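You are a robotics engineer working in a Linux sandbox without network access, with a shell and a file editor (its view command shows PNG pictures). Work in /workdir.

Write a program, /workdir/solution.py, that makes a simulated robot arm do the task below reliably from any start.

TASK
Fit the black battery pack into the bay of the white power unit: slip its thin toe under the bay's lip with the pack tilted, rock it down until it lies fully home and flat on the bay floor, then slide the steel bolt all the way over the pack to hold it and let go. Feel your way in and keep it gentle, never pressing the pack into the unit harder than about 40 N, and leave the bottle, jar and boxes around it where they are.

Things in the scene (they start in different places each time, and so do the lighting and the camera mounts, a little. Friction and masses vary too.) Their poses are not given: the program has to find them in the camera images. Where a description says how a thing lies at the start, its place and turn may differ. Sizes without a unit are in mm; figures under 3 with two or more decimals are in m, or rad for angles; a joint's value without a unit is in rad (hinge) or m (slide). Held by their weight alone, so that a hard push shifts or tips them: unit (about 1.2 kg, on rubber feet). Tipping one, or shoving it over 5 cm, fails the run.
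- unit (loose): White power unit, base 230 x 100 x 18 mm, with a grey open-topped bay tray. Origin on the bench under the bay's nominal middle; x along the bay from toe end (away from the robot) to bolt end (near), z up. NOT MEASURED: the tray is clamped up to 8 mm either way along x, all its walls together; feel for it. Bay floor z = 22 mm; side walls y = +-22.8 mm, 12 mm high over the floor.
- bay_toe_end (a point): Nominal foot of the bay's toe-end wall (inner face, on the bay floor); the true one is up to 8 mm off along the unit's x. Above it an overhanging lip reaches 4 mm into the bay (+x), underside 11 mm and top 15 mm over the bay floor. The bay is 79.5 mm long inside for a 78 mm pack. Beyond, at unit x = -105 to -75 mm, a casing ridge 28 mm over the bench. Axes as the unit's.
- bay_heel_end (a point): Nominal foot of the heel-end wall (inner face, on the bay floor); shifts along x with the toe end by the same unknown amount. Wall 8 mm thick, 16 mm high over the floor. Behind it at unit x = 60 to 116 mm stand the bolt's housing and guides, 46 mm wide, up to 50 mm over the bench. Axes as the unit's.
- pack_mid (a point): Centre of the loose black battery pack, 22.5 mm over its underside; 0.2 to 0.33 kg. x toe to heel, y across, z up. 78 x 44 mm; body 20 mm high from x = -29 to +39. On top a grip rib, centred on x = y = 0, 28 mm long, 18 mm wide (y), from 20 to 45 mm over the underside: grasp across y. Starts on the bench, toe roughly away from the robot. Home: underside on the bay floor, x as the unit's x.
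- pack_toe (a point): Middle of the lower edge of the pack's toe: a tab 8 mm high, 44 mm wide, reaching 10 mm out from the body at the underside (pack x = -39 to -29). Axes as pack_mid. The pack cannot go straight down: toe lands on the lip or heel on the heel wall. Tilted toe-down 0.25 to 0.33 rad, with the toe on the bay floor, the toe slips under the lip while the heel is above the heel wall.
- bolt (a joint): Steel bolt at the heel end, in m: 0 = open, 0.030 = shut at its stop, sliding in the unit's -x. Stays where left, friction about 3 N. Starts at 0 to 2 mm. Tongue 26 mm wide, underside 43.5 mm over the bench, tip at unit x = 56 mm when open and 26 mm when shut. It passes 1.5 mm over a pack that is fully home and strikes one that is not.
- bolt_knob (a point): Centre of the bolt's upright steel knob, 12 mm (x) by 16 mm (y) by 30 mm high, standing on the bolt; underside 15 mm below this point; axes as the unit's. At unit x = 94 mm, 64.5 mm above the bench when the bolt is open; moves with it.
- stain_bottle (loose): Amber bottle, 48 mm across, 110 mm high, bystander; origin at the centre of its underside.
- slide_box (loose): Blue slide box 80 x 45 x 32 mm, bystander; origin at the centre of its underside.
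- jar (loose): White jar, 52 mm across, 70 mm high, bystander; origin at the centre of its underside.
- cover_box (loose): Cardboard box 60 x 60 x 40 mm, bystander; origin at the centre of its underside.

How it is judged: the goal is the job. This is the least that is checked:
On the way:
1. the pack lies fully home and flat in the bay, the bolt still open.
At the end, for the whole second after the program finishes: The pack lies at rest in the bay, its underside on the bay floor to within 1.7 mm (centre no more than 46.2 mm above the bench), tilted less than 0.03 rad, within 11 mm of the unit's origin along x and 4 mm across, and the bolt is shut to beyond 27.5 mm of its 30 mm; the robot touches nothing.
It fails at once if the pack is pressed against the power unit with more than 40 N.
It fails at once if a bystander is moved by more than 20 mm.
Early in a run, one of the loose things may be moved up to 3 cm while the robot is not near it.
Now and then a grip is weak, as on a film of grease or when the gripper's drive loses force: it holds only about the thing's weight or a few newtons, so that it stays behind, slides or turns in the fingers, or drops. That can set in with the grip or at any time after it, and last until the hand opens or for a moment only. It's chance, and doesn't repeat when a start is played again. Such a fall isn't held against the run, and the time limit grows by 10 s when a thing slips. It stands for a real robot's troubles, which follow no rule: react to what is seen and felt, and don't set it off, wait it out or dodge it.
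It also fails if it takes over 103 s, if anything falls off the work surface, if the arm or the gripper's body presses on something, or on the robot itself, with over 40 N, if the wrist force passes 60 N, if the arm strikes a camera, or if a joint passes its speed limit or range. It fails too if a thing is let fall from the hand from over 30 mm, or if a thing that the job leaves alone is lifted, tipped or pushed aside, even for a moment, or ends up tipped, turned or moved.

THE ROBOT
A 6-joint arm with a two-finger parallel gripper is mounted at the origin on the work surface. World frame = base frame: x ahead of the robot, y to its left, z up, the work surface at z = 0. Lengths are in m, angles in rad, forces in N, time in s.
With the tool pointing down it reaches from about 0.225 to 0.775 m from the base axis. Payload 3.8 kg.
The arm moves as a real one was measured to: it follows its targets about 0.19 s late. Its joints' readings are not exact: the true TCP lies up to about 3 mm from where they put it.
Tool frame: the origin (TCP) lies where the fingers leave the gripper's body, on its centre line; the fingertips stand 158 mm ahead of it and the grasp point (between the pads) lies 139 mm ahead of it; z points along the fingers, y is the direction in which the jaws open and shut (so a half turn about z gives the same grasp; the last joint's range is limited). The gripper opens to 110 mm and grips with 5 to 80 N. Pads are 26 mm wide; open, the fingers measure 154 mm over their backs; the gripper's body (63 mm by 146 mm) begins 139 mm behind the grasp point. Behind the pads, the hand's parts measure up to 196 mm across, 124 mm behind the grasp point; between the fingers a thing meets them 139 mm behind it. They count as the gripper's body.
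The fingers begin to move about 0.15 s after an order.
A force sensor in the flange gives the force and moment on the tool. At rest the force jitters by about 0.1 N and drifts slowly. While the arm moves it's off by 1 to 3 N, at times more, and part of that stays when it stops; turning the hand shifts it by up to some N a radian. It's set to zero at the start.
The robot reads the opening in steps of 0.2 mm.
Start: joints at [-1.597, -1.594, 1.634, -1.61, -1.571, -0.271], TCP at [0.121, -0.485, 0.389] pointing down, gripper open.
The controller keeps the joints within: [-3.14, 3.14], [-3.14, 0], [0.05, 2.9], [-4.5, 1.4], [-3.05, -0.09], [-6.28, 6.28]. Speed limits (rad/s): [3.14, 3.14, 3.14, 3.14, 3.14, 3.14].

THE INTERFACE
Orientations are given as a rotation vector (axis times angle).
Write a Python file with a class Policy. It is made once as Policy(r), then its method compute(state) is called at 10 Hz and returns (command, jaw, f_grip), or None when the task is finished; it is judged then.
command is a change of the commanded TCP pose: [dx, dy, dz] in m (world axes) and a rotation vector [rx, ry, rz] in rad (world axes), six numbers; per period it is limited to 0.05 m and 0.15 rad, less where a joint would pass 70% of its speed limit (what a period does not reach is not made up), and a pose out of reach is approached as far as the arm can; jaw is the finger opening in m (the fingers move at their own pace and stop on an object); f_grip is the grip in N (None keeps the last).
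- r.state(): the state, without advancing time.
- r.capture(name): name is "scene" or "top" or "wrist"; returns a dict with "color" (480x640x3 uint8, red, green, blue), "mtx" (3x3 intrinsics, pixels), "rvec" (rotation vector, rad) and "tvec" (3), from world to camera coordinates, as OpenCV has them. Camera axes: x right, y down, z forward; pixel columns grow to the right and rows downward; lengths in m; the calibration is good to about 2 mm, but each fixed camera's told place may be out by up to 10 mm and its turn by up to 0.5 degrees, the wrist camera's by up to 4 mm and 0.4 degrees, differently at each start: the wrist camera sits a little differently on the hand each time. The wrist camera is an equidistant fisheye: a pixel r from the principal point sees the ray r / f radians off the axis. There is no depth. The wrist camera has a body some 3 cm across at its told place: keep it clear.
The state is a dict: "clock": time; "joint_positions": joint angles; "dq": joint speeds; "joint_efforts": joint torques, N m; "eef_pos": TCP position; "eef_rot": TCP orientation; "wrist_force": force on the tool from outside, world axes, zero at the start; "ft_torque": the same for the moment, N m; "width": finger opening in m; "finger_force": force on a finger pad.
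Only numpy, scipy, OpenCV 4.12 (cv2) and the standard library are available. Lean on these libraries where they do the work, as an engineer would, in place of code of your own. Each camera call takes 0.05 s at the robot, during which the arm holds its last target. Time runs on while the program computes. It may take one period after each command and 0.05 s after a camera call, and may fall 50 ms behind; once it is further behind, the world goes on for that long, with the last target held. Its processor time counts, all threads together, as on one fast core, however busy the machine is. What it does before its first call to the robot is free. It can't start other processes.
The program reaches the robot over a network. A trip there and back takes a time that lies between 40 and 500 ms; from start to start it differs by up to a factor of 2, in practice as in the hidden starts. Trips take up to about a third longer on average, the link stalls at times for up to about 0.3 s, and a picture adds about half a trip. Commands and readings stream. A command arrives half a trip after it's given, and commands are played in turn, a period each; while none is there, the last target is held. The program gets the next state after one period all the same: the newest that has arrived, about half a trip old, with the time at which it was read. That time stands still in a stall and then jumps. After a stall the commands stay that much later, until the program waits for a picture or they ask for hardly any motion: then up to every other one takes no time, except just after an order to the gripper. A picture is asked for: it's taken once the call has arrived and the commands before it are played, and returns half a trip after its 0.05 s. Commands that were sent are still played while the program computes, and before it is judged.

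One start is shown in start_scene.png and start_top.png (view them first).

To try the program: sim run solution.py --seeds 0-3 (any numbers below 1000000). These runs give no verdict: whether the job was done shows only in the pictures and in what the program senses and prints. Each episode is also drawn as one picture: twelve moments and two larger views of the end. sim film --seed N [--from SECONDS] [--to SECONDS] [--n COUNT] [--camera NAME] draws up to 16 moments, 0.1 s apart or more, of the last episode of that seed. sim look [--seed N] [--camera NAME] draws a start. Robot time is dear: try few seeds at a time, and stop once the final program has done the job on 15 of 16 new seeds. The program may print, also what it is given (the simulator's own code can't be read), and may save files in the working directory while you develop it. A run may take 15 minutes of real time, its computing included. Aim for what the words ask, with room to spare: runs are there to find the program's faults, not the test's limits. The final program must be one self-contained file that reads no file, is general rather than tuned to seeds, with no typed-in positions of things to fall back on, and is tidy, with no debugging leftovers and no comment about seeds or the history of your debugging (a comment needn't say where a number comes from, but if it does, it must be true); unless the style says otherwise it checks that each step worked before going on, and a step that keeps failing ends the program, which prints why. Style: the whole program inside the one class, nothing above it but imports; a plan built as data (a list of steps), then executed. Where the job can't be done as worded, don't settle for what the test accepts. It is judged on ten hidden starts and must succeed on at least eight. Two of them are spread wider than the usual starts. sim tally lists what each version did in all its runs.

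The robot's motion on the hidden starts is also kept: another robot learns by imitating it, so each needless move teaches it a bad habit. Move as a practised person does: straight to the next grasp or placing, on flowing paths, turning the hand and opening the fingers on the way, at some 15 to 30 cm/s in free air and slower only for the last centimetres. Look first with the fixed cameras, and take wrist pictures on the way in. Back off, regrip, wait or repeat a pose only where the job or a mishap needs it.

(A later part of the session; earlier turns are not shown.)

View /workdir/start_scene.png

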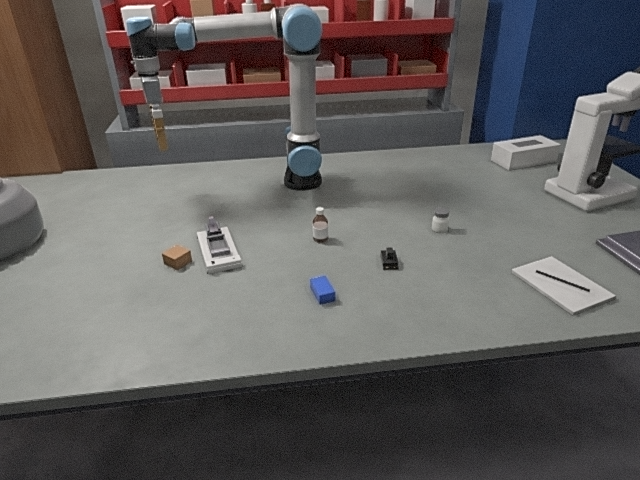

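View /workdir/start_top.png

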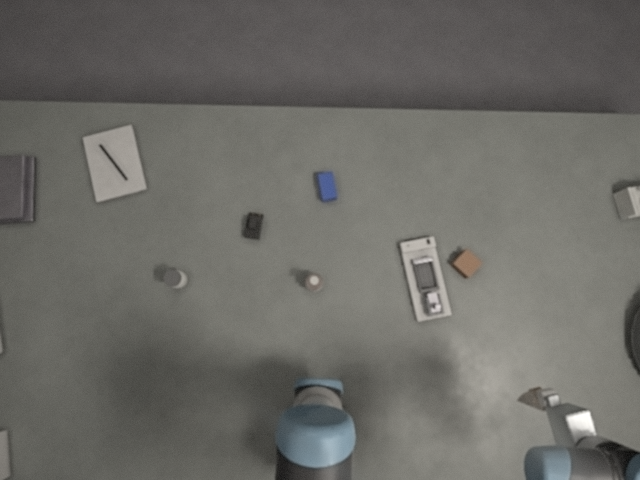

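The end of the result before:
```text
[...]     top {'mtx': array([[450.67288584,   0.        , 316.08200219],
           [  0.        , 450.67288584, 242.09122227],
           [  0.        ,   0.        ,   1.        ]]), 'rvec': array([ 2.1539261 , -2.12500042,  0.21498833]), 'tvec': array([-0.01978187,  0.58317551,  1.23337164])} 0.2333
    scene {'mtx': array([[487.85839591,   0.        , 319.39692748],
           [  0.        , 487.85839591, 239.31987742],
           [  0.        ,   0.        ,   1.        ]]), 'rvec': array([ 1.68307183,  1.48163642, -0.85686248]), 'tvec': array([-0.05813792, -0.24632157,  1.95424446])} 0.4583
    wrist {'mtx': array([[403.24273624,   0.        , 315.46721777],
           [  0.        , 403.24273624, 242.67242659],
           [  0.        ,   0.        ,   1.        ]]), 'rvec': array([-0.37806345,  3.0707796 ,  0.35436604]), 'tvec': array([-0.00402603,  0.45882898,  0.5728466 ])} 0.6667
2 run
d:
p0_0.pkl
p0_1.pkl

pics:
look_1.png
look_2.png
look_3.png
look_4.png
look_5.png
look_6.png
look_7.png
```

```bash
cd /workdir; cat > a.py <<'E'
import pickle,numpy as np,cv2
from scipy.spatial.transform import Rotation as R
np.set_printoptions(precision=4,suppress=True)
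for i in (0,1):
    o=pickle.load(open(f'd/p0_{i}.pkl','rb'))
    Rt=R.from_rotvec(o['st']['eef_rot']).as_matrix();pt=o['st']['eef_pos']
    print(Rt)
    for n in('top','scene','wrist'):
        c=o[n];Rc=R.from_rotvec(c['rvec']).as_matrix();p=-Rc.T@c['tvec'];print(n,p)
    print(Rt.T@(p-pt));print(Rt.T@Rc.T)
im=o['top']['color'][150:330,200:400,::-1]
cv2.imwrite('m.png',cv2.resize(im,None,fx=5,fy=5,interpolation=cv2.INTER_CUBIC))
E
python3 a.py
```

View /workdir/m.png

```text
[[-0.2424  0.9702 -0.    ]
 [ 0.9702  0.2424 -0.    ]
 [-0.     -0.     -1.    ]]
top [0.3571 0.0168 1.3168]
scene [ 1.7969 -0.1378  0.797 ]
wrist [ 0.1358 -0.561   0.4533]
[-0.0772 -0.0042 -0.0644]
[[-0.0001  0.9737  0.2277]
 [-1.     -0.0003  0.0006]
 [ 0.0006 -0.2277  0.9737]]
[[-0.2424  0.9702 -0.    ]
 [ 0.9702  0.2424 -0.    ]
 [-0.     -0.     -1.    ]]
top [0.3424 0.0022 1.3054]
scene [ 1.7844 -0.171   0.7755]
wrist [ 0.1358 -0.561   0.4533]
[-0.0772 -0.0042 -0.0644]
[[-0.0001  0.9737  0.2277]
 [-1.     -0.0003  0.0006]
 [ 0.0006 -0.2277  0.9737]]
```

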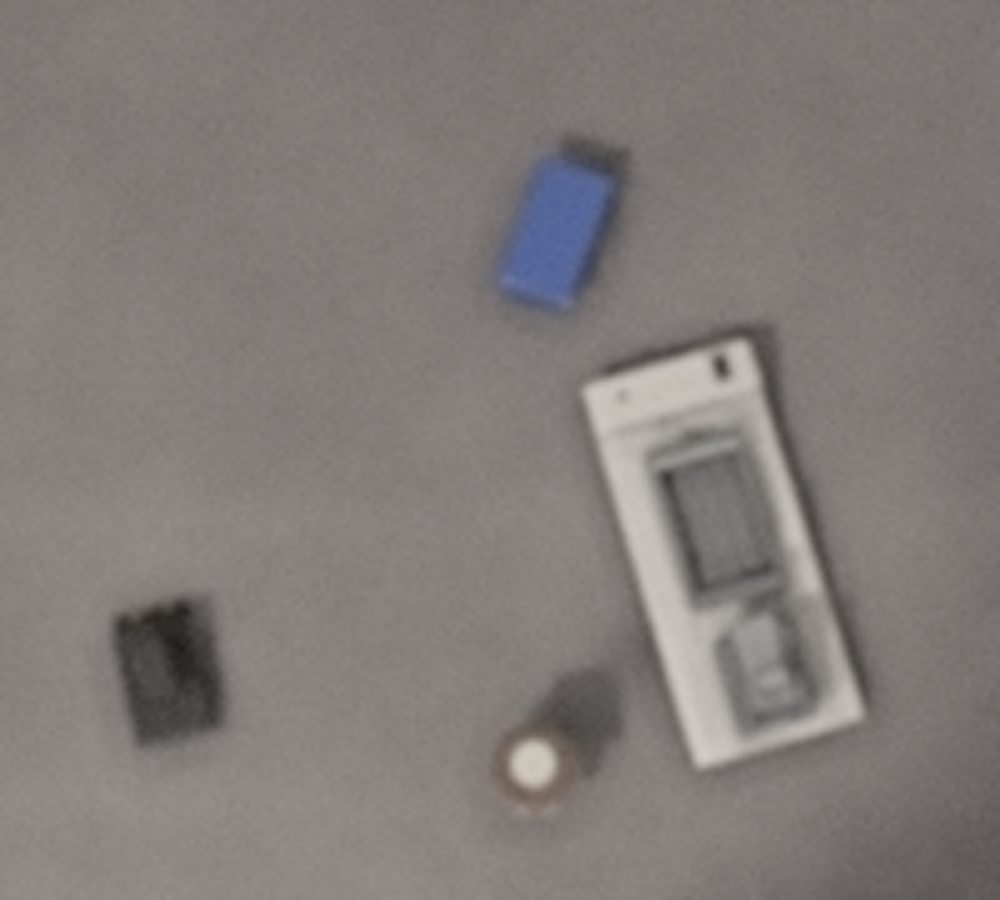

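```bash
cd /workdir; cat > probe1.py <<'E'
import numpy as np, pickle, time, os, cv2
from scipy.spatial.transform import Rotation as R
def coarse(c):
    res=.003;xs=np.arange(.25,.85,res);ys=np.arange(-.5,.5,res)
    X,Y=np.meshgrid(xs,ys);P=np.stack([X,Y,X*0+.02],-1).reshape(-1,3)
    q=R.from_rotvec(c['rvec']).apply(P)+c['tvec'];uv=(q/q[:,2:])@c['mtx'].T
    im=cv2.remap(c['color'],uv[:,:2].reshape(*X.shape,2).astype('f4'),None,cv2.INTER_LINEAR)
    g=im.max(2);n=g/cv2.medianBlur(g,91).astype('f4')
    out=[]
    for m,lo,hi in((n<.6,2000,6000),(n>1.2,8000,26000)):
        best=None
        for k in cv2.findContours(m.astype('u1'),cv2.RETR_EXTERNAL,cv2.CHAIN_APPROX_SIMPLE)[0]:
            (u,v),(w,h),a=cv2.minAreaRect(k)
            if lo<w*h*9<hi:
                a=np.radians(a+(90 if h>w else 0)); a=(a+np.pi/2)%np.pi-np.pi/2+np.pi
                best=(xs[0]+u*res,ys[0]+v*res,a); print(best,w*3,h*3)
        out.append(best)
    return out
def down(yaw,t=0): return R.from_euler('z',yaw)*R.from_euler('y',t)*R.from_euler('x',np.pi)
class Policy:
    def __init__(s,r):
        s.r=r; s.st=r.state(); s.p=s.st['eef_pos'].copy(); s.R=R.from_rotvec(s.st['eef_rot']); s.jaw=.06; s.f=40
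        s.log=[];s.pics=[]; s.g=s.run()
    def pic(s,n,tag):
        c=s.r.capture(n);s.pics.append((tag,c,s.r.state(),s.p.copy(),s.R.as_rotvec()));return c
    def move(s,tip,Rn,T):
        p1=np.array(tip)-Rn.apply([0,0,.158]);p0=s.p.copy();R0=s.R;w=(Rn*R0.inv()).as_rotvec();n=int(T*10)
        for i in range(1,n+1):
            u=i/n;u=u*u*(3-2*u);yield p0+(p1-p0)*u,R.from_rotvec(w*u)*R0
    def wait(s,n):
        for _ in range(n): yield s.p,s.R
    def run(s):
        pk,un=coarse(s.pic('top','top'))
        yield from s.move([pk[0],pk[1],.13],down(pk[2]),3)
        s.pic('wrist','pack_moving')
        yield from s.wait(6); s.pic('wrist','pack_hi')
        yield from s.move([pk[0],pk[1],.07],down(pk[2]),1)
        s.pic('wrist','pack_lo_moving')
        yield from s.wait(6); s.pic('wrist','pack_lo')
        yield from s.move([pk[0],pk[1],.14],down(pk[2]),1)
        s.jaw=.018
        yield from s.move([un[0],un[1],.14],down(un[2]),2)
        yield from s.wait(6); s.pic('wrist','unit_hi');s.pic('top','top2')
        yield from s.move([un[0],un[1],.085],down(un[2],-.29),1.5)
        yield from s.wait(6); s.pic('wrist','unit_lo')
        s.jaw=0
        yield from s.move([un[0],un[1],.085],down(un[2]),1.5)
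        yield from s.wait(6); s.pic('wrist','unit_lo2')
        yield from s.move([un[0],un[1],.14],down(un[2]),1)
        b=[(un[0]+pk[0])/2-.0,un[1]+.12*np.sign(pk[1]-un[1])]
        pickle.dump((s.pics,s.log),open('/workdir/d/p1_%d.pkl'%len(os.listdir('/workdir/d')),'wb'))
    def compute(s,st):
        s.st=st;s.log.append((st,s.p.copy(),s.R.as_rotvec()))
        n=next(s.g,None)
        if n is None: return None
        d=np.r_[n[0]-s.p,(n[1]*s.R.inv()).as_rotvec()];s.p,s.R=n
        return d,s.jaw,s.f
E
sim run probe1.py --seeds 1-2; ls d pics
```

```text
seed 1: ran (17.87 s)
  peaks (forces smoothed over 0.04 s; joint_speed as a share of its limit): {'wrist_N': 0.76, 'joint_speed': 0.41}
  printed:
    (np.float64(0.4608646926879883), np.float64(0.24385882568359374), np.float64(3.3602615982581345)) 71.9124526977539 51.412519454956055
    (np.float64(0.5216233215332031), np.float64(-0.07313336181640623), np.float64(3.4051565354139313)) 231.06859588623047 100.31668853759766
seed 2: ran (17.82 s)
  peaks (forces smoothed over 0.04 s; joint_speed as a share of its limit): {'wrist_N': 0.59, 'joint_speed': 0.22}
  printed:
    (np.float64(0.43311946487426756), np.float64(0.3772079467773438), np.float64(2.886410288993109)) 53.6396541595459 74.08583450317383
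    (np.float64(0.5060960006713867), np.float64(0.11956083679199225), np.float64(2.8679334105081935)) 13.631056308746338 213.89105987548828
    (np.float64(0.5938530044555664), np.float64(-0.08608821105957032), np.float64(2.8966140575516928)) 48.749656677246094 74.94350051879883
    (np.float64(0.5243516845703124), np.float64(0.17626319885253905), np.float64(2.903756655595286)) 101.69086074829102 232.80226135253906
seed 1 drawn, picture: /workdir/pics/film_4_1.png
seed 2 drawn, picture: /workdir/pics/film_4_2.png
2 run
d:
p0_0.pkl
p0_1.pkl
p1_2.pkl
p1_3.pkl

pics:
film_4_1.png
film_4_2.png
look_1.png
look_2.png
look_3.png
look_4.png
look_5.png
look_6.png
look_7.png
```

```bash
cd /workdir; cat > a.py <<'E'
import pickle,numpy as np,cv2
for i in (2,3):
    pics,log=pickle.load(open(f'd/p1_{i}.pkl','rb'))
    I=[p[1]['color'][...,::-1] for p in pics]
    print([p[0] for p in pics])
    cv2.imwrite(f'm{i}.png',np.vstack([np.hstack(I[:3]),np.hstack(I[3:6]),np.hstack(I[6:9])]))
E
python3 a.py
```

View /workdir/m2.png

View /workdir/m3.png

```text
['top', 'pack_moving', 'pack_hi', 'pack_lo_moving', 'pack_lo', 'unit_hi', 'top2', 'unit_lo', 'unit_lo2']
['top', 'pack_moving', 'pack_hi', 'pack_lo_moving', 'pack_lo', 'unit_hi', 'top2', 'unit_lo', 'unit_lo2']
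```

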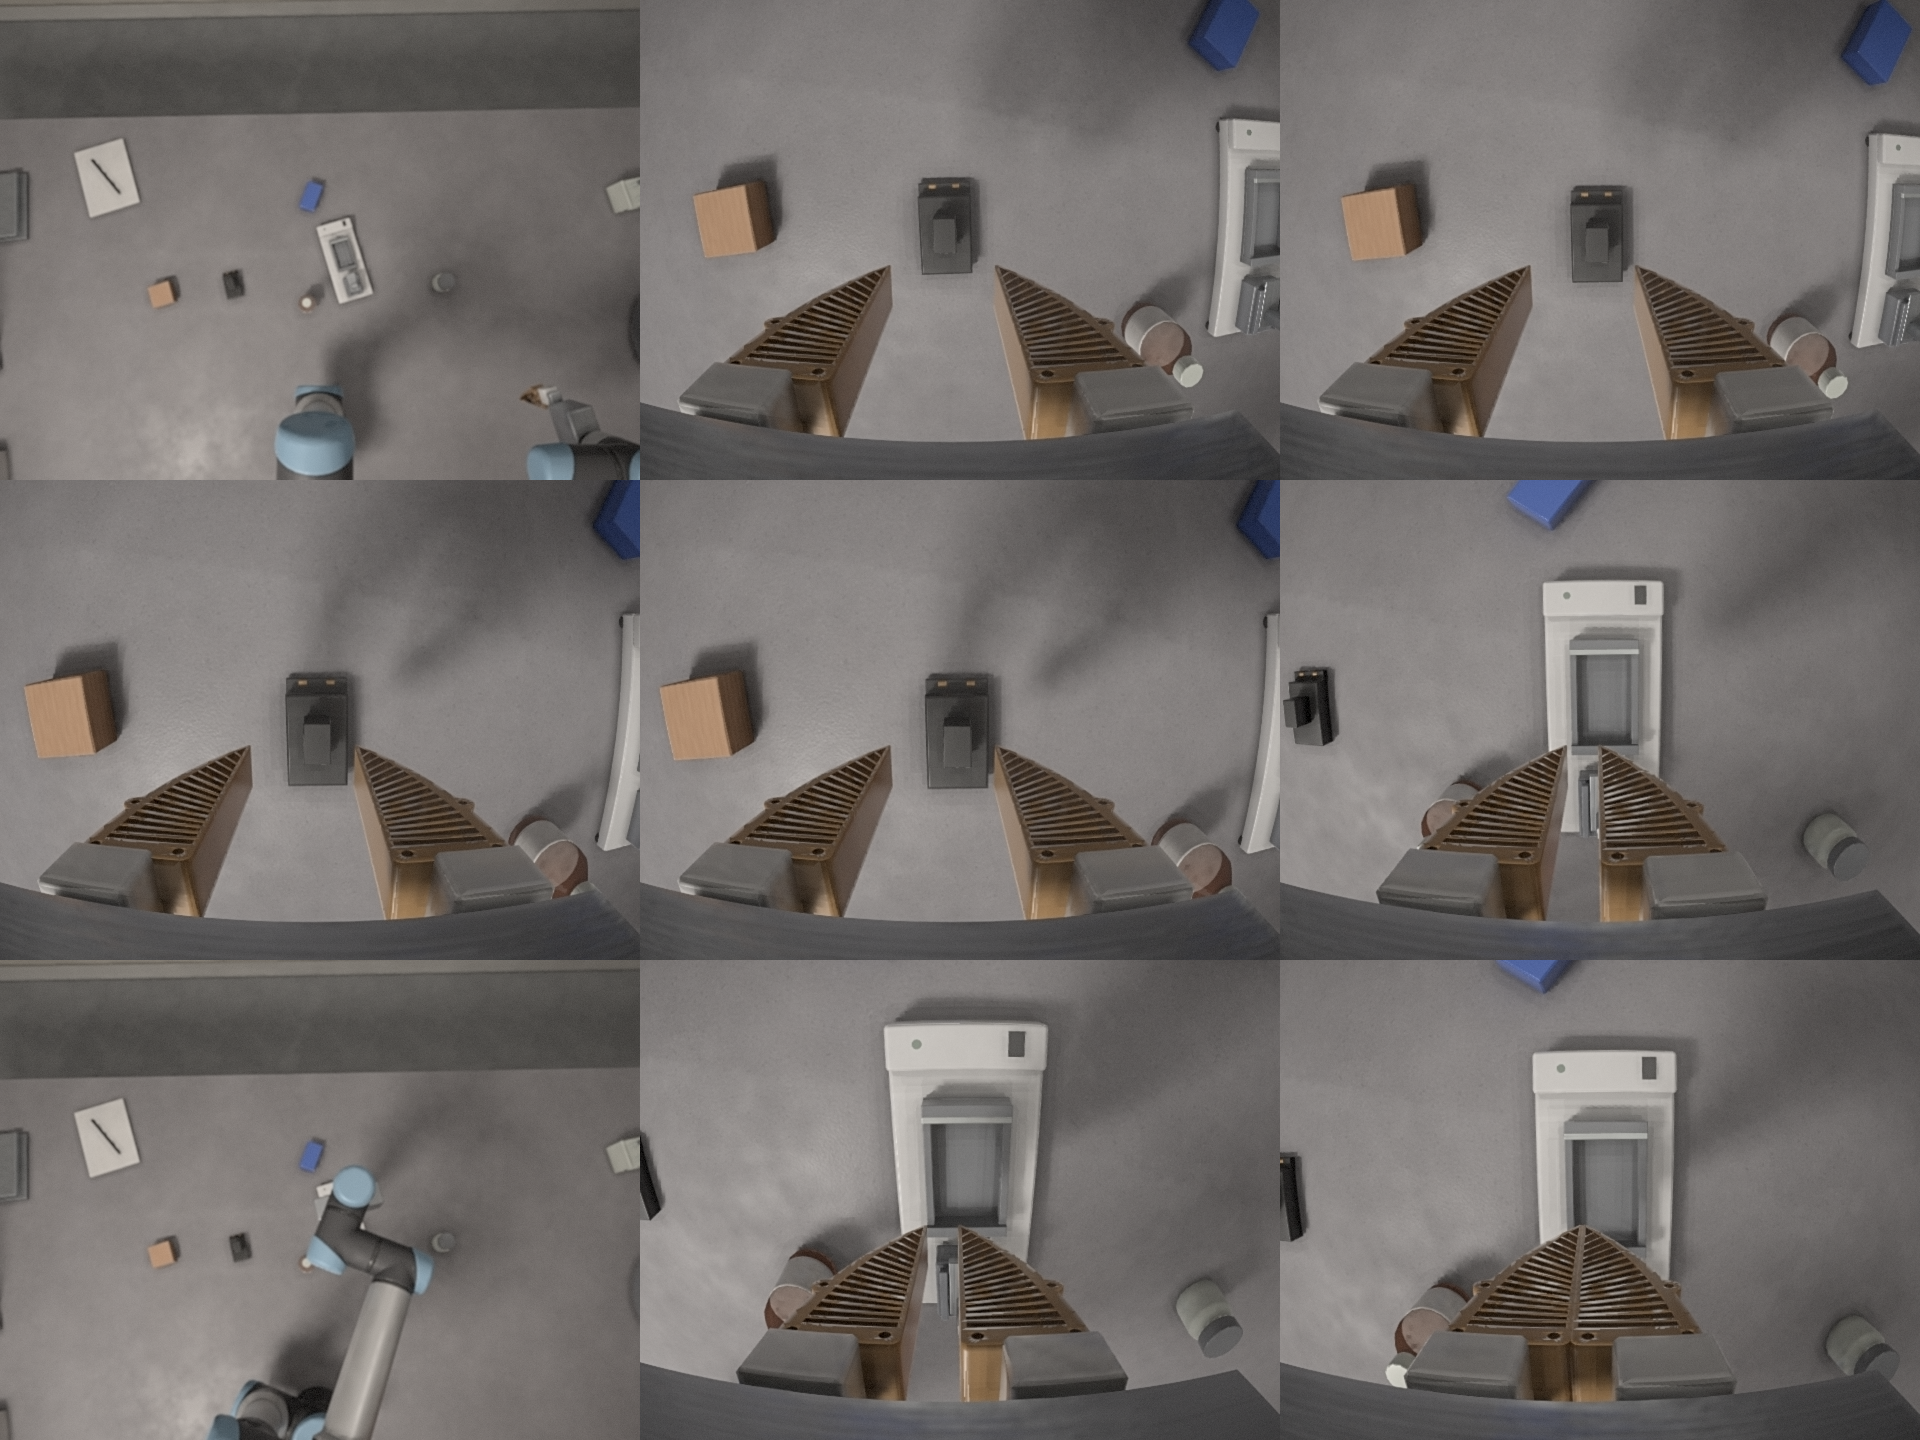

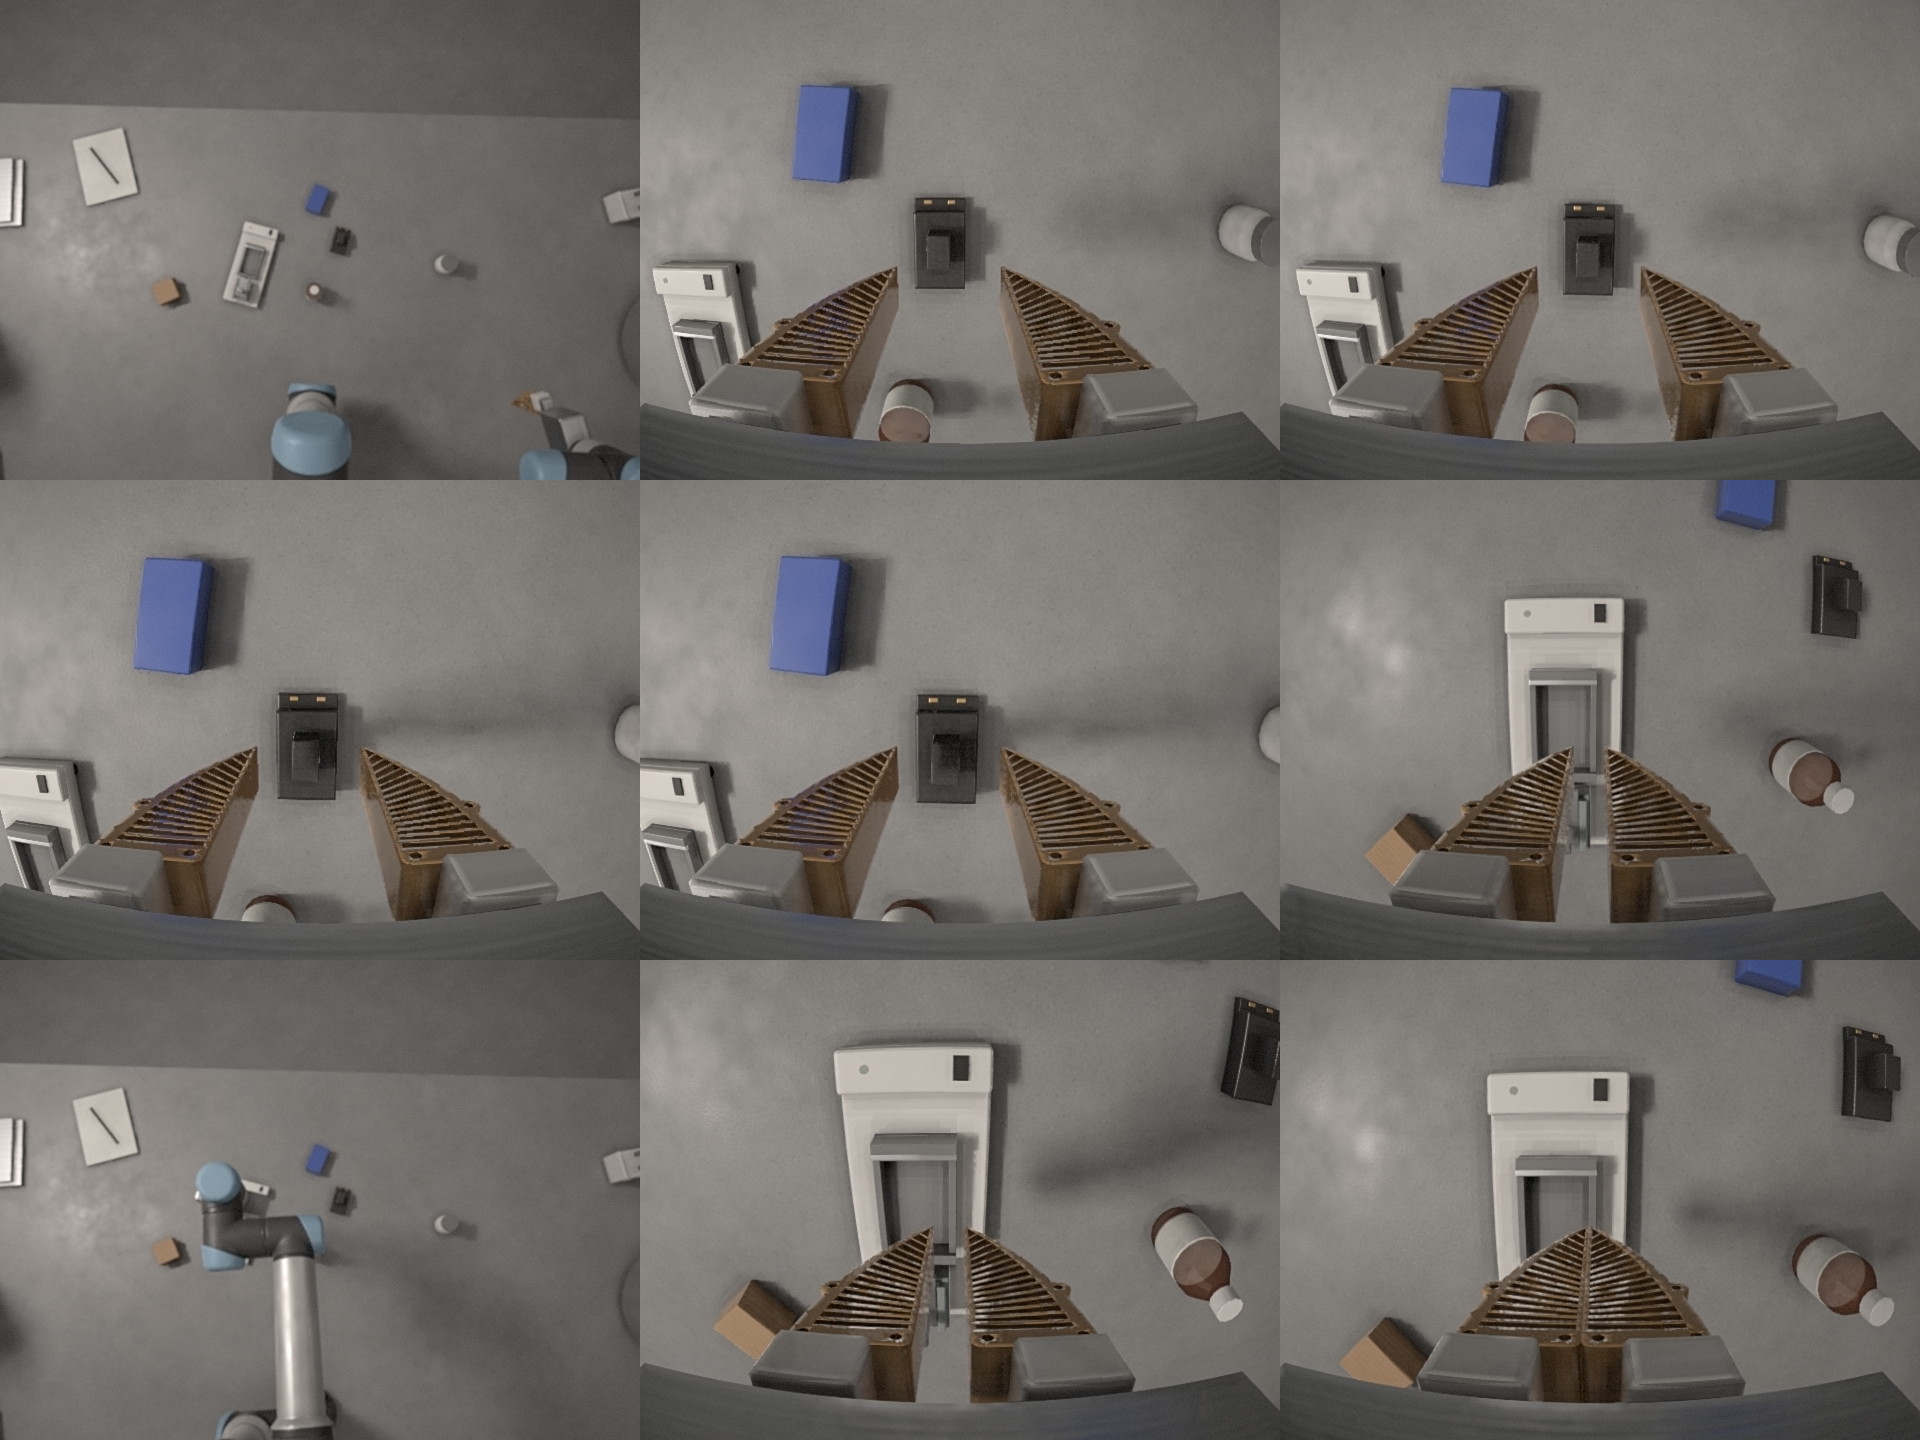

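```bash
cd /workdir; cat > a.py <<'E'
import pickle,numpy as np,cv2
from scipy.spatial.transform import Rotation as R
np.set_printoptions(precision=4,suppress=True,linewidth=160)
def rect(c,o,yaw,z,xr,yr,res):
    X,Y=np.meshgrid(np.arange(*xr,res),np.arange(*yr,res),indexing='ij')
    P=R.from_euler('z',yaw).apply(np.stack([X,Y,X*0+z],-1).reshape(-1,3))+[*o,0]
    q=R.from_rotvec(c['rvec']).apply(P)+c['tvec'];r=np.hypot(q[:,0],q[:,1]);uv=q[:,:2]*(np.arctan2(r,q[:,2])/r)[:,None]*c['mtx'][0,0]+c['mtx'][:2,2]
    return cv2.remap(c['color'],uv.reshape(*X.shape,2).astype('f4'),None,cv2.INTER_CUBIC)[...,::-1]
A=[];B=[]
for i in (2,3):
    pics,log=pickle.load(open(f'd/p1_{i}.pkl','rb'))
    A+= [cv2.resize(pics[k][1]['color'][50:330,180:420,::-1],None,fx=3.5,fy=3.5,interpolation=cv2.INTER_CUBIC) for k in (7,)]
    B+= [cv2.resize(pics[k][1]['color'][180:340,230:390,::-1],None,fx=5.25,fy=5.25,interpolation=cv2.INTER_CUBIC) for k in (4,)]
    for t,c,st,p,rv in pics:
        if 'top' in t: continue
        Rt=R.from_rotvec(st['eef_rot']);Rc=R.from_rotvec(c['rvec']);pc=-Rc.inv().apply(c['tvec'])
        print(t,st['clock'],Rt.inv().apply(pc-st['eef_pos']),(Rc*Rt).as_rotvec(),st['eef_pos']-p,(Rt*R.from_rotvec(rv).inv()).as_rotvec(),st['wrist_force'],st['width'])
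cv2.imwrite('m2.png',np.hstack(A));cv2.imwrite('m3.png',np.hstack(B))
for st,p,rv in log[:75]: print(round(st['clock'],3),st['eef_pos']-p,st['wrist_force'],st['ft_torque'],st['width'])
E
python3 a.py
```

View /workdir/m2.png

View /workdir/m3.png

```text
pack_moving 3.4583 [-0.073  -0.0111 -0.0654] [ 0.1817 -0.1783  1.5499] [-0.0019 -0.0043  0.0006] [ 0.      0.0002 -0.0089] [1.0637 5.965  0.3991] 0.059942999999999996
pack_hi 4.325 [-0.0772 -0.0042 -0.0644] [ 0.1808 -0.1799  1.5635] [ 0. -0.  0.] [ 0. -0. -0.] [ 0.9141  6.0503 -0.4744] 0.059942999999999996
pack_lo_moving 5.6083 [-0.0772 -0.0042 -0.0677] [ 0.1808 -0.1798  1.5635] [-0.     -0.      0.0025] [-0.0001  0.0003 -0.    ] [ 0.6626  6.1531 -0.0748] 0.059942999999999996
pack_lo 6.4917 [-0.0772 -0.0042 -0.0644] [ 0.1808 -0.1799  1.5635] [-0.  0.  0.] [ 0. -0.  0.] [0.4831 5.889  0.2391] 0.059942999999999996
unit_hi 10.375 [-0.0772 -0.0042 -0.0644] [ 0.1808 -0.1799  1.5634] [-0.  0. -0.] [-0.  0.  0.] [ 0.6625  6.388  -0.1313] 0.017967
unit_lo 13.0167 [-0.0772 -0.0042 -0.0644] [ 0.1808 -0.1799  1.5635] [-0. -0.  0.] [ 0. -0. -0.] [ 1.4507  6.2768 -0.5287] 0.017967
unit_lo2 15.4 [-0.0772 -0.0042 -0.0644] [ 0.1809 -0.1799  1.5635] [0. 0. 0.] [-0. -0. -0.] [ 1.2254  6.3027 -0.079 ] 0.000477
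pack_moving 3.4833 [-0.0741 -0.0095 -0.0653] [ 0.1815 -0.1788  1.554 ] [-0.0027 -0.0023  0.0006] [ 0.0001  0.0001 -0.0062] [0.0105 1.6307 0.1133] 0.059942999999999996
pack_hi 4.35 [-0.0772 -0.0042 -0.0644] [ 0.1808 -0.1799  1.5635] [ 0. -0.  0.] [-0. -0. -0.] [-0.2904  1.0551  0.4419] 0.059942999999999996
pack_lo_moving 5.65 [-0.0772 -0.0042 -0.0679] [ 0.1808 -0.1799  1.5635] [ 0.    -0.     0.003] [ 0.0001  0.0003 -0.    ] [-0.1527  1.6723 -0.4387] 0.059942999999999996
pack_lo 6.5167 [-0.0772 -0.0042 -0.0644] [ 0.1808 -0.1799  1.5635] [-0.  0. -0.] [0. 0. 0.] [-0.4325  1.3693  0.566 ] 0.059942999999999996
unit_hi 10.3917 [-0.0772 -0.0042 -0.0644] [ 0.1808 -0.1799  1.5635] [-0. -0. -0.] [-0.  0.  0.] [ 0.0167  1.259  -0.2335] 0.017967
unit_lo 13.0083 [-0.0772 -0.0042 -0.0644] [ 0.1808 -0.1799  1.5635] [-0.  0.  0.] [-0. -0.  0.] [ 0.1533  1.3151 -0.1746] 0.017967
unit_lo2 15.3833 [-0.0772 -0.0042 -0.0644] [ 0.1808 -0.1799  1.5635] [0. 0. 0.] [ 0. -0.  0.] [-0.0264  1.7044 -0.3332] 0.000477
0.0 [0. 0. 0.] [0. 0. 0.] [-0.0002  0.0017  0.0013] 0.11050499999999999
0.333 [-0.0015 -0.0013  0.0003] [ 0.1882 -0.1161 -0.1228] [-0.0072 -0.0072 -0.0148] 0.11050499999999999
0.433 [-0.006  -0.0051  0.0013] [-0.1683 -0.0943 -0.0542] [-0.0068 -0.0021 -0.009 ] 0.11050499999999999
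0.533 [-0.0126 -0.0107  0.0027] [-0.1497 -0.3948  0.3337] [-0.041   0.0435 -0.0078] 0.107484
0.633 [-0.0202 -0.0171  0.0043] [-0.401   0.1874 -0.0409] [-0.0629  0.0731  0.0033] 0.075207
0.708 [-0.0291 -0.0246  0.0061] [0.1599 0.0419 0.4577] [-0.0332  0.0311 -0.0072] 0.063123
0.833 [-0.0354 -0.03    0.0075] [-0.57   -1.1228  0.3604] [-0.0384  0.0402 -0.015 ] 0.060260999999999995
0.925 [-0.0435 -0.037   0.0093] [-0.7913 -0.6732  0.4891] [-0.0541  0.0858 -0.0153] 0.060101999999999996
1.033 [-0.0492 -0.0419  0.0106] [-0.1687 -0.5493  0.6303] [-0.0424  0.0744 -0.002 ] 0.059942999999999996
1.133 [-0.0549 -0.0469  0.0118] [-0.3115 -1.3659  0.8964] [-0.0462  0.0495 -0.0042] 0.059942999999999996
1.233 [-0.0598 -0.0513  0.0129] [-1.1275 -0.7826  0.387 ] [-0.0556  0.0417  0.0052] 0.059942999999999996
1.333 [-0.064  -0.055   0.0138] [-0.0964 -1.1621 -1.2661] [-0.0359  0.0533 -0.0035] 0.059942999999999996
1.442 [-0.0659 -0.0568  0.0143] [-0.3627  0.1297 -0.8777] [-0.0304  0.039  -0.0057] 0.059942999999999996
1.542 [-0.0687 -0.0594  0.0149] [-0.4051  0.4852 -1.1336] [-0.0197  0.0312 -0.0016] 0.059942999999999996
1.642 [-0.0709 -0.0613  0.0153] [ 0.5351 -0.3004 -0.368 ] [-0.0131  0.0251  0.0064] 0.059942999999999996
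1.725 [-0.0761 -0.0659  0.0165] [ 0.0981 -0.771  -0.935 ] [-0.0207  0.0219  0.0097] 0.059942999999999996
1.817 [-0.0789 -0.0684  0.0171] [ 0.6288  1.074  -1.0196] [-0.0292  0.0151  0.016 ] 0.059942999999999996
1.925 [-0.0773 -0.0672  0.0167] [-1.5296  0.0066  0.2567] [-0.0087  0.0153  0.0036] 0.059942999999999996
2.033 [-0.075  -0.0652  0.0163] [-0.1228  0.9368 -0.1841] [-0.0279  0.0069  0.0164] 0.059942999999999996
2.133 [-0.0739 -0.0643  0.0161] [-0.0224  1.1532 -0.3322] [ 0.0021 -0.0146  0.0091] 0.059942999999999996
2.233 [-0.0721 -0.0628  0.0157] [-0.4122  1.5931 -0.5745] [-0.0098 -0.0101 -0.0051] 0.059942999999999996
2.333 [-0.0697 -0.0607  0.0152] [ 0.4581  1.2126 -0.4525] [ 0.0023 -0.0188  0.0002] 0.059942999999999996
2.433 [-0.0666 -0.058   0.0146] [-0.7812  0.9544 -0.0362] [-0.0009 -0.0172  0.004 ] 0.059942999999999996
2.5 [-0.0699 -0.0607  0.0153] [-0.0817  0.687  -0.1671] [-0.0033 -0.0415 -0.0059] 0.059942999999999996
2.633 [-0.0583 -0.0507  0.0129] [0.1547 0.1888 0.2013] [ 0.0039 -0.0206 -0.0049] 0.059942999999999996
2.742 [-0.0516 -0.0449  0.0114] [ 0.6408  2.071  -0.9829] [ 0.0041 -0.051   0.0123] 0.059942999999999996
2.842 [-0.0458 -0.0398  0.0101] [ 0.0227  1.1758 -1.1881] [ 0.03   -0.0467  0.0035] 0.059942999999999996
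2.925 [-0.042  -0.0364  0.0093] [-0.3923  2.2999 -0.4146] [ 0.0276 -0.0386  0.0097] 0.059942999999999996
3.033 [-0.0335 -0.029   0.0074] [0.4207 1.0493 0.4228] [ 0.0372 -0.064   0.0075] 0.059942999999999996
3.142 [-0.0246 -0.0213  0.0054] [0.1925 0.8714 0.1071] [ 0.0422 -0.0653  0.0129] 0.059942999999999996
3.233 [-0.017  -0.0147  0.0037] [ 0.328   0.1779 -0.2183] [ 0.0385 -0.068   0.0006] 0.059942999999999996
3.6 [-0.0009 -0.0007  0.0001] [-0.0699  1.1606  0.5501] [-0.0074 -0.0267 -0.0019] 0.059942999999999996
3.708 [-0.0003 -0.0002  0.    ] [-0.2368  1.2901  0.4058] [ 0.0088 -0.0092 -0.    ] 0.059942999999999996
3.8 [-0.0001 -0.0001  0.    ] [-0.1078  1.1279  0.5171] [-0.0016  0.0025  0.0034] 0.059942999999999996
3.892 [-0. -0.  0.] [-0.1626  1.2303  0.3333] [-0.0105 -0.0081  0.0083] 0.059942999999999996
4.0 [-0. -0.  0.] [-0.2552  1.2005  0.5394] [-0.0046  0.0027  0.0089] 0.059942999999999996
4.1 [-0. -0.  0.] [-0.2361  0.9017  0.3105] [ 0.0027 -0.0038  0.0153] 0.059942999999999996
4.458 [-0.     -0.      0.0017] [-0.4289  0.9731  0.5818] [-0.0145 -0.0018 -0.0003] 0.059942999999999996
4.567 [ 0.     -0.      0.0062] [-0.2204  1.1018  0.5067] [-0.0124 -0.0009  0.0037] 0.059942999999999996
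4.667 [ 0.     -0.      0.0122] [0.0248 1.1619 0.9039] [-0.0014 -0.0074  0.0204] 0.059942999999999996
4.733 [ 0.    -0.     0.019] [0.4485 1.2431 1.2257] [-0.0022 -0.0066  0.0056] 0.059942999999999996
4.733 [ 0.     -0.      0.0279] [0.4485 1.2431 1.2257] [-0.0022 -0.0066  0.0056] 0.059942999999999996
4.958 [ 0.0001 -0.      0.0255] [-0.5287  1.187  -0.6371] [-0.0088 -0.0126  0.0017] 0.059942999999999996
5.058 [ 0.     -0.      0.0286] [-0.2764  1.4255  0.1734] [-0.012  -0.0051 -0.0016] 0.059942999999999996
5.167 [ 0.0001 -0.      0.0287] [-0.2768  1.012   0.1419] [-0.0233 -0.0122 -0.013 ] 0.059942999999999996
5.233 [ 0.0001 -0.      0.0282] [-0.0919  1.5201  0.1462] [-0.0088 -0.0008  0.0068] 0.059942999999999996
5.35 [ 0.0001 -0.      0.0205] [-0.3669  1.6049  0.1287] [-0.0031 -0.0088  0.0194] 0.059942999999999996
5.767 [-0.      0.      0.0009] [-0.0343  0.8869  0.5864] [-0.0134 -0.0099 -0.003 ] 0.059942999999999996
5.858 [-0.     -0.      0.0004] [-0.2464  0.95    0.5485] [-0.0027  0.0073  0.0155] 0.059942999999999996
5.958 [-0.      0.      0.0001] [-0.1867  1.3723  0.5201] [-0.0018 -0.0291  0.0001] 0.059942999999999996
6.05 [-0.      0.      0.0001] [-0.5044  1.4028  0.6325] [ 0.0009 -0.0102  0.0165] 0.059942999999999996
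6.158 [ 0. -0.  0.] [-0.2409  1.498   0.5756] [0.0062 0.0036 0.0169] 0.059942999999999996
6.25 [-0.  0.  0.] [-0.0506  1.1968  0.3498] [-0.0123 -0.0081  0.0058] 0.059942999999999996
6.583 [-0.     0.    -0.002] [0.0027 1.2452 0.3865] [-0.001  -0.015   0.0116] 0.059942999999999996
6.725 [-0.     -0.     -0.0072] [-0.1818  1.6025  0.2826] [-0.0199  0.0023  0.013 ] 0.059942999999999996
6.8 [-0.      0.     -0.0145] [ 0.4556  1.4232 -0.1077] [-0.0251 -0.0107 -0.0024] 0.059942999999999996
6.917 [-0.      0.     -0.0211] [0.053  1.367  0.0867] [-0.0201 -0.0098 -0.0043] 0.059942999999999996
7.0 [-0.      0.     -0.0275] [ 0.3166  1.2912 -0.4595] [-0.0055 -0.      0.0167] 0.059942999999999996
7.125 [ 0.     -0.     -0.0291] [ 0.5512  1.5172 -0.2415] [-0.0202 -0.0072  0.0222] 0.059942999999999996
7.217 [ 0.0001 -0.     -0.0307] [-0.0994  1.675  -0.464 ] [-0.0278 -0.0209  0.0007] 0.059942999999999996
7.317 [ 0.0001 -0.     -0.029 ] [-1.2295  1.0431 -0.5703] [-0.0165  0.0025  0.0218] 0.059942999999999996
7.417 [ 0.0001 -0.     -0.0245] [ 0.245   1.0071 -0.345 ] [-0.0288  0.0034  0.0023] 0.059942999999999996
7.525 [ 0.0001 -0.0001 -0.0166] [0.528  1.4516 0.6889] [-0.0305 -0.0182  0.0082] 0.059942999999999996
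7.617 [ 0.0006 -0.0019 -0.0097] [0.1132 0.8059 0.5382] [-0.0094 -0.0056  0.0081] 0.059942999999999996
7.725 [ 0.002  -0.0074 -0.0041] [ 0.0002  0.9    -0.5245] [-0.0431  0.0069  0.0026] 0.059942999999999996
7.817 [ 0.0041 -0.0154 -0.0017] [-0.1531  1.2243  0.0272] [-0.0783 -0.0057 -0.0042] 0.059466
7.917 [ 0.0065 -0.0246 -0.0006] [-0.1585  0.4543 -0.0255] [-0.0872 -0.0195 -0.0106] 0.031481999999999996
8.017 [ 0.0089 -0.0333 -0.0003] [0.1563 0.4499 0.4341] [-0.0891 -0.0207  0.0031] 0.019715999999999997
8.125 [ 0.0108 -0.0405 -0.0001] [0.3348 1.1658 0.9606] [-0.0491 -0.0146  0.0033] 0.018126
8.183 [ 0.0139 -0.0521 -0.0001] [0.0719 0.0618 0.3843] [-0.0811 -0.0169  0.0086] 0.018126
8.317 [ 0.0146 -0.0544 -0.    ] [ 0.2225  0.9096 -0.1227] [-0.075  -0.0176  0.0061] 0.017967
8.408 [ 0.0162 -0.0602  0.    ] [0.758  0.8002 0.098 ] [-0.0517 -0.0103  0.0127] 0.017967
8.525 [ 0.0164 -0.0606  0.    ] [ 0.6797  0.4946 -0.128 ] [-0.0441 -0.0175  0.0006] 0.017967
8.6 [ 0.0181 -0.0668  0.    ] [ 0.7753  0.8032 -0.6935] [-0.039  -0.0093  0.0096] 0.017967
8.708 [ 0.0179 -0.0658  0.    ] [ 0.4706  0.7997 -1.1907] [-0.0256 -0.0218  0.0002] 0.017967
```

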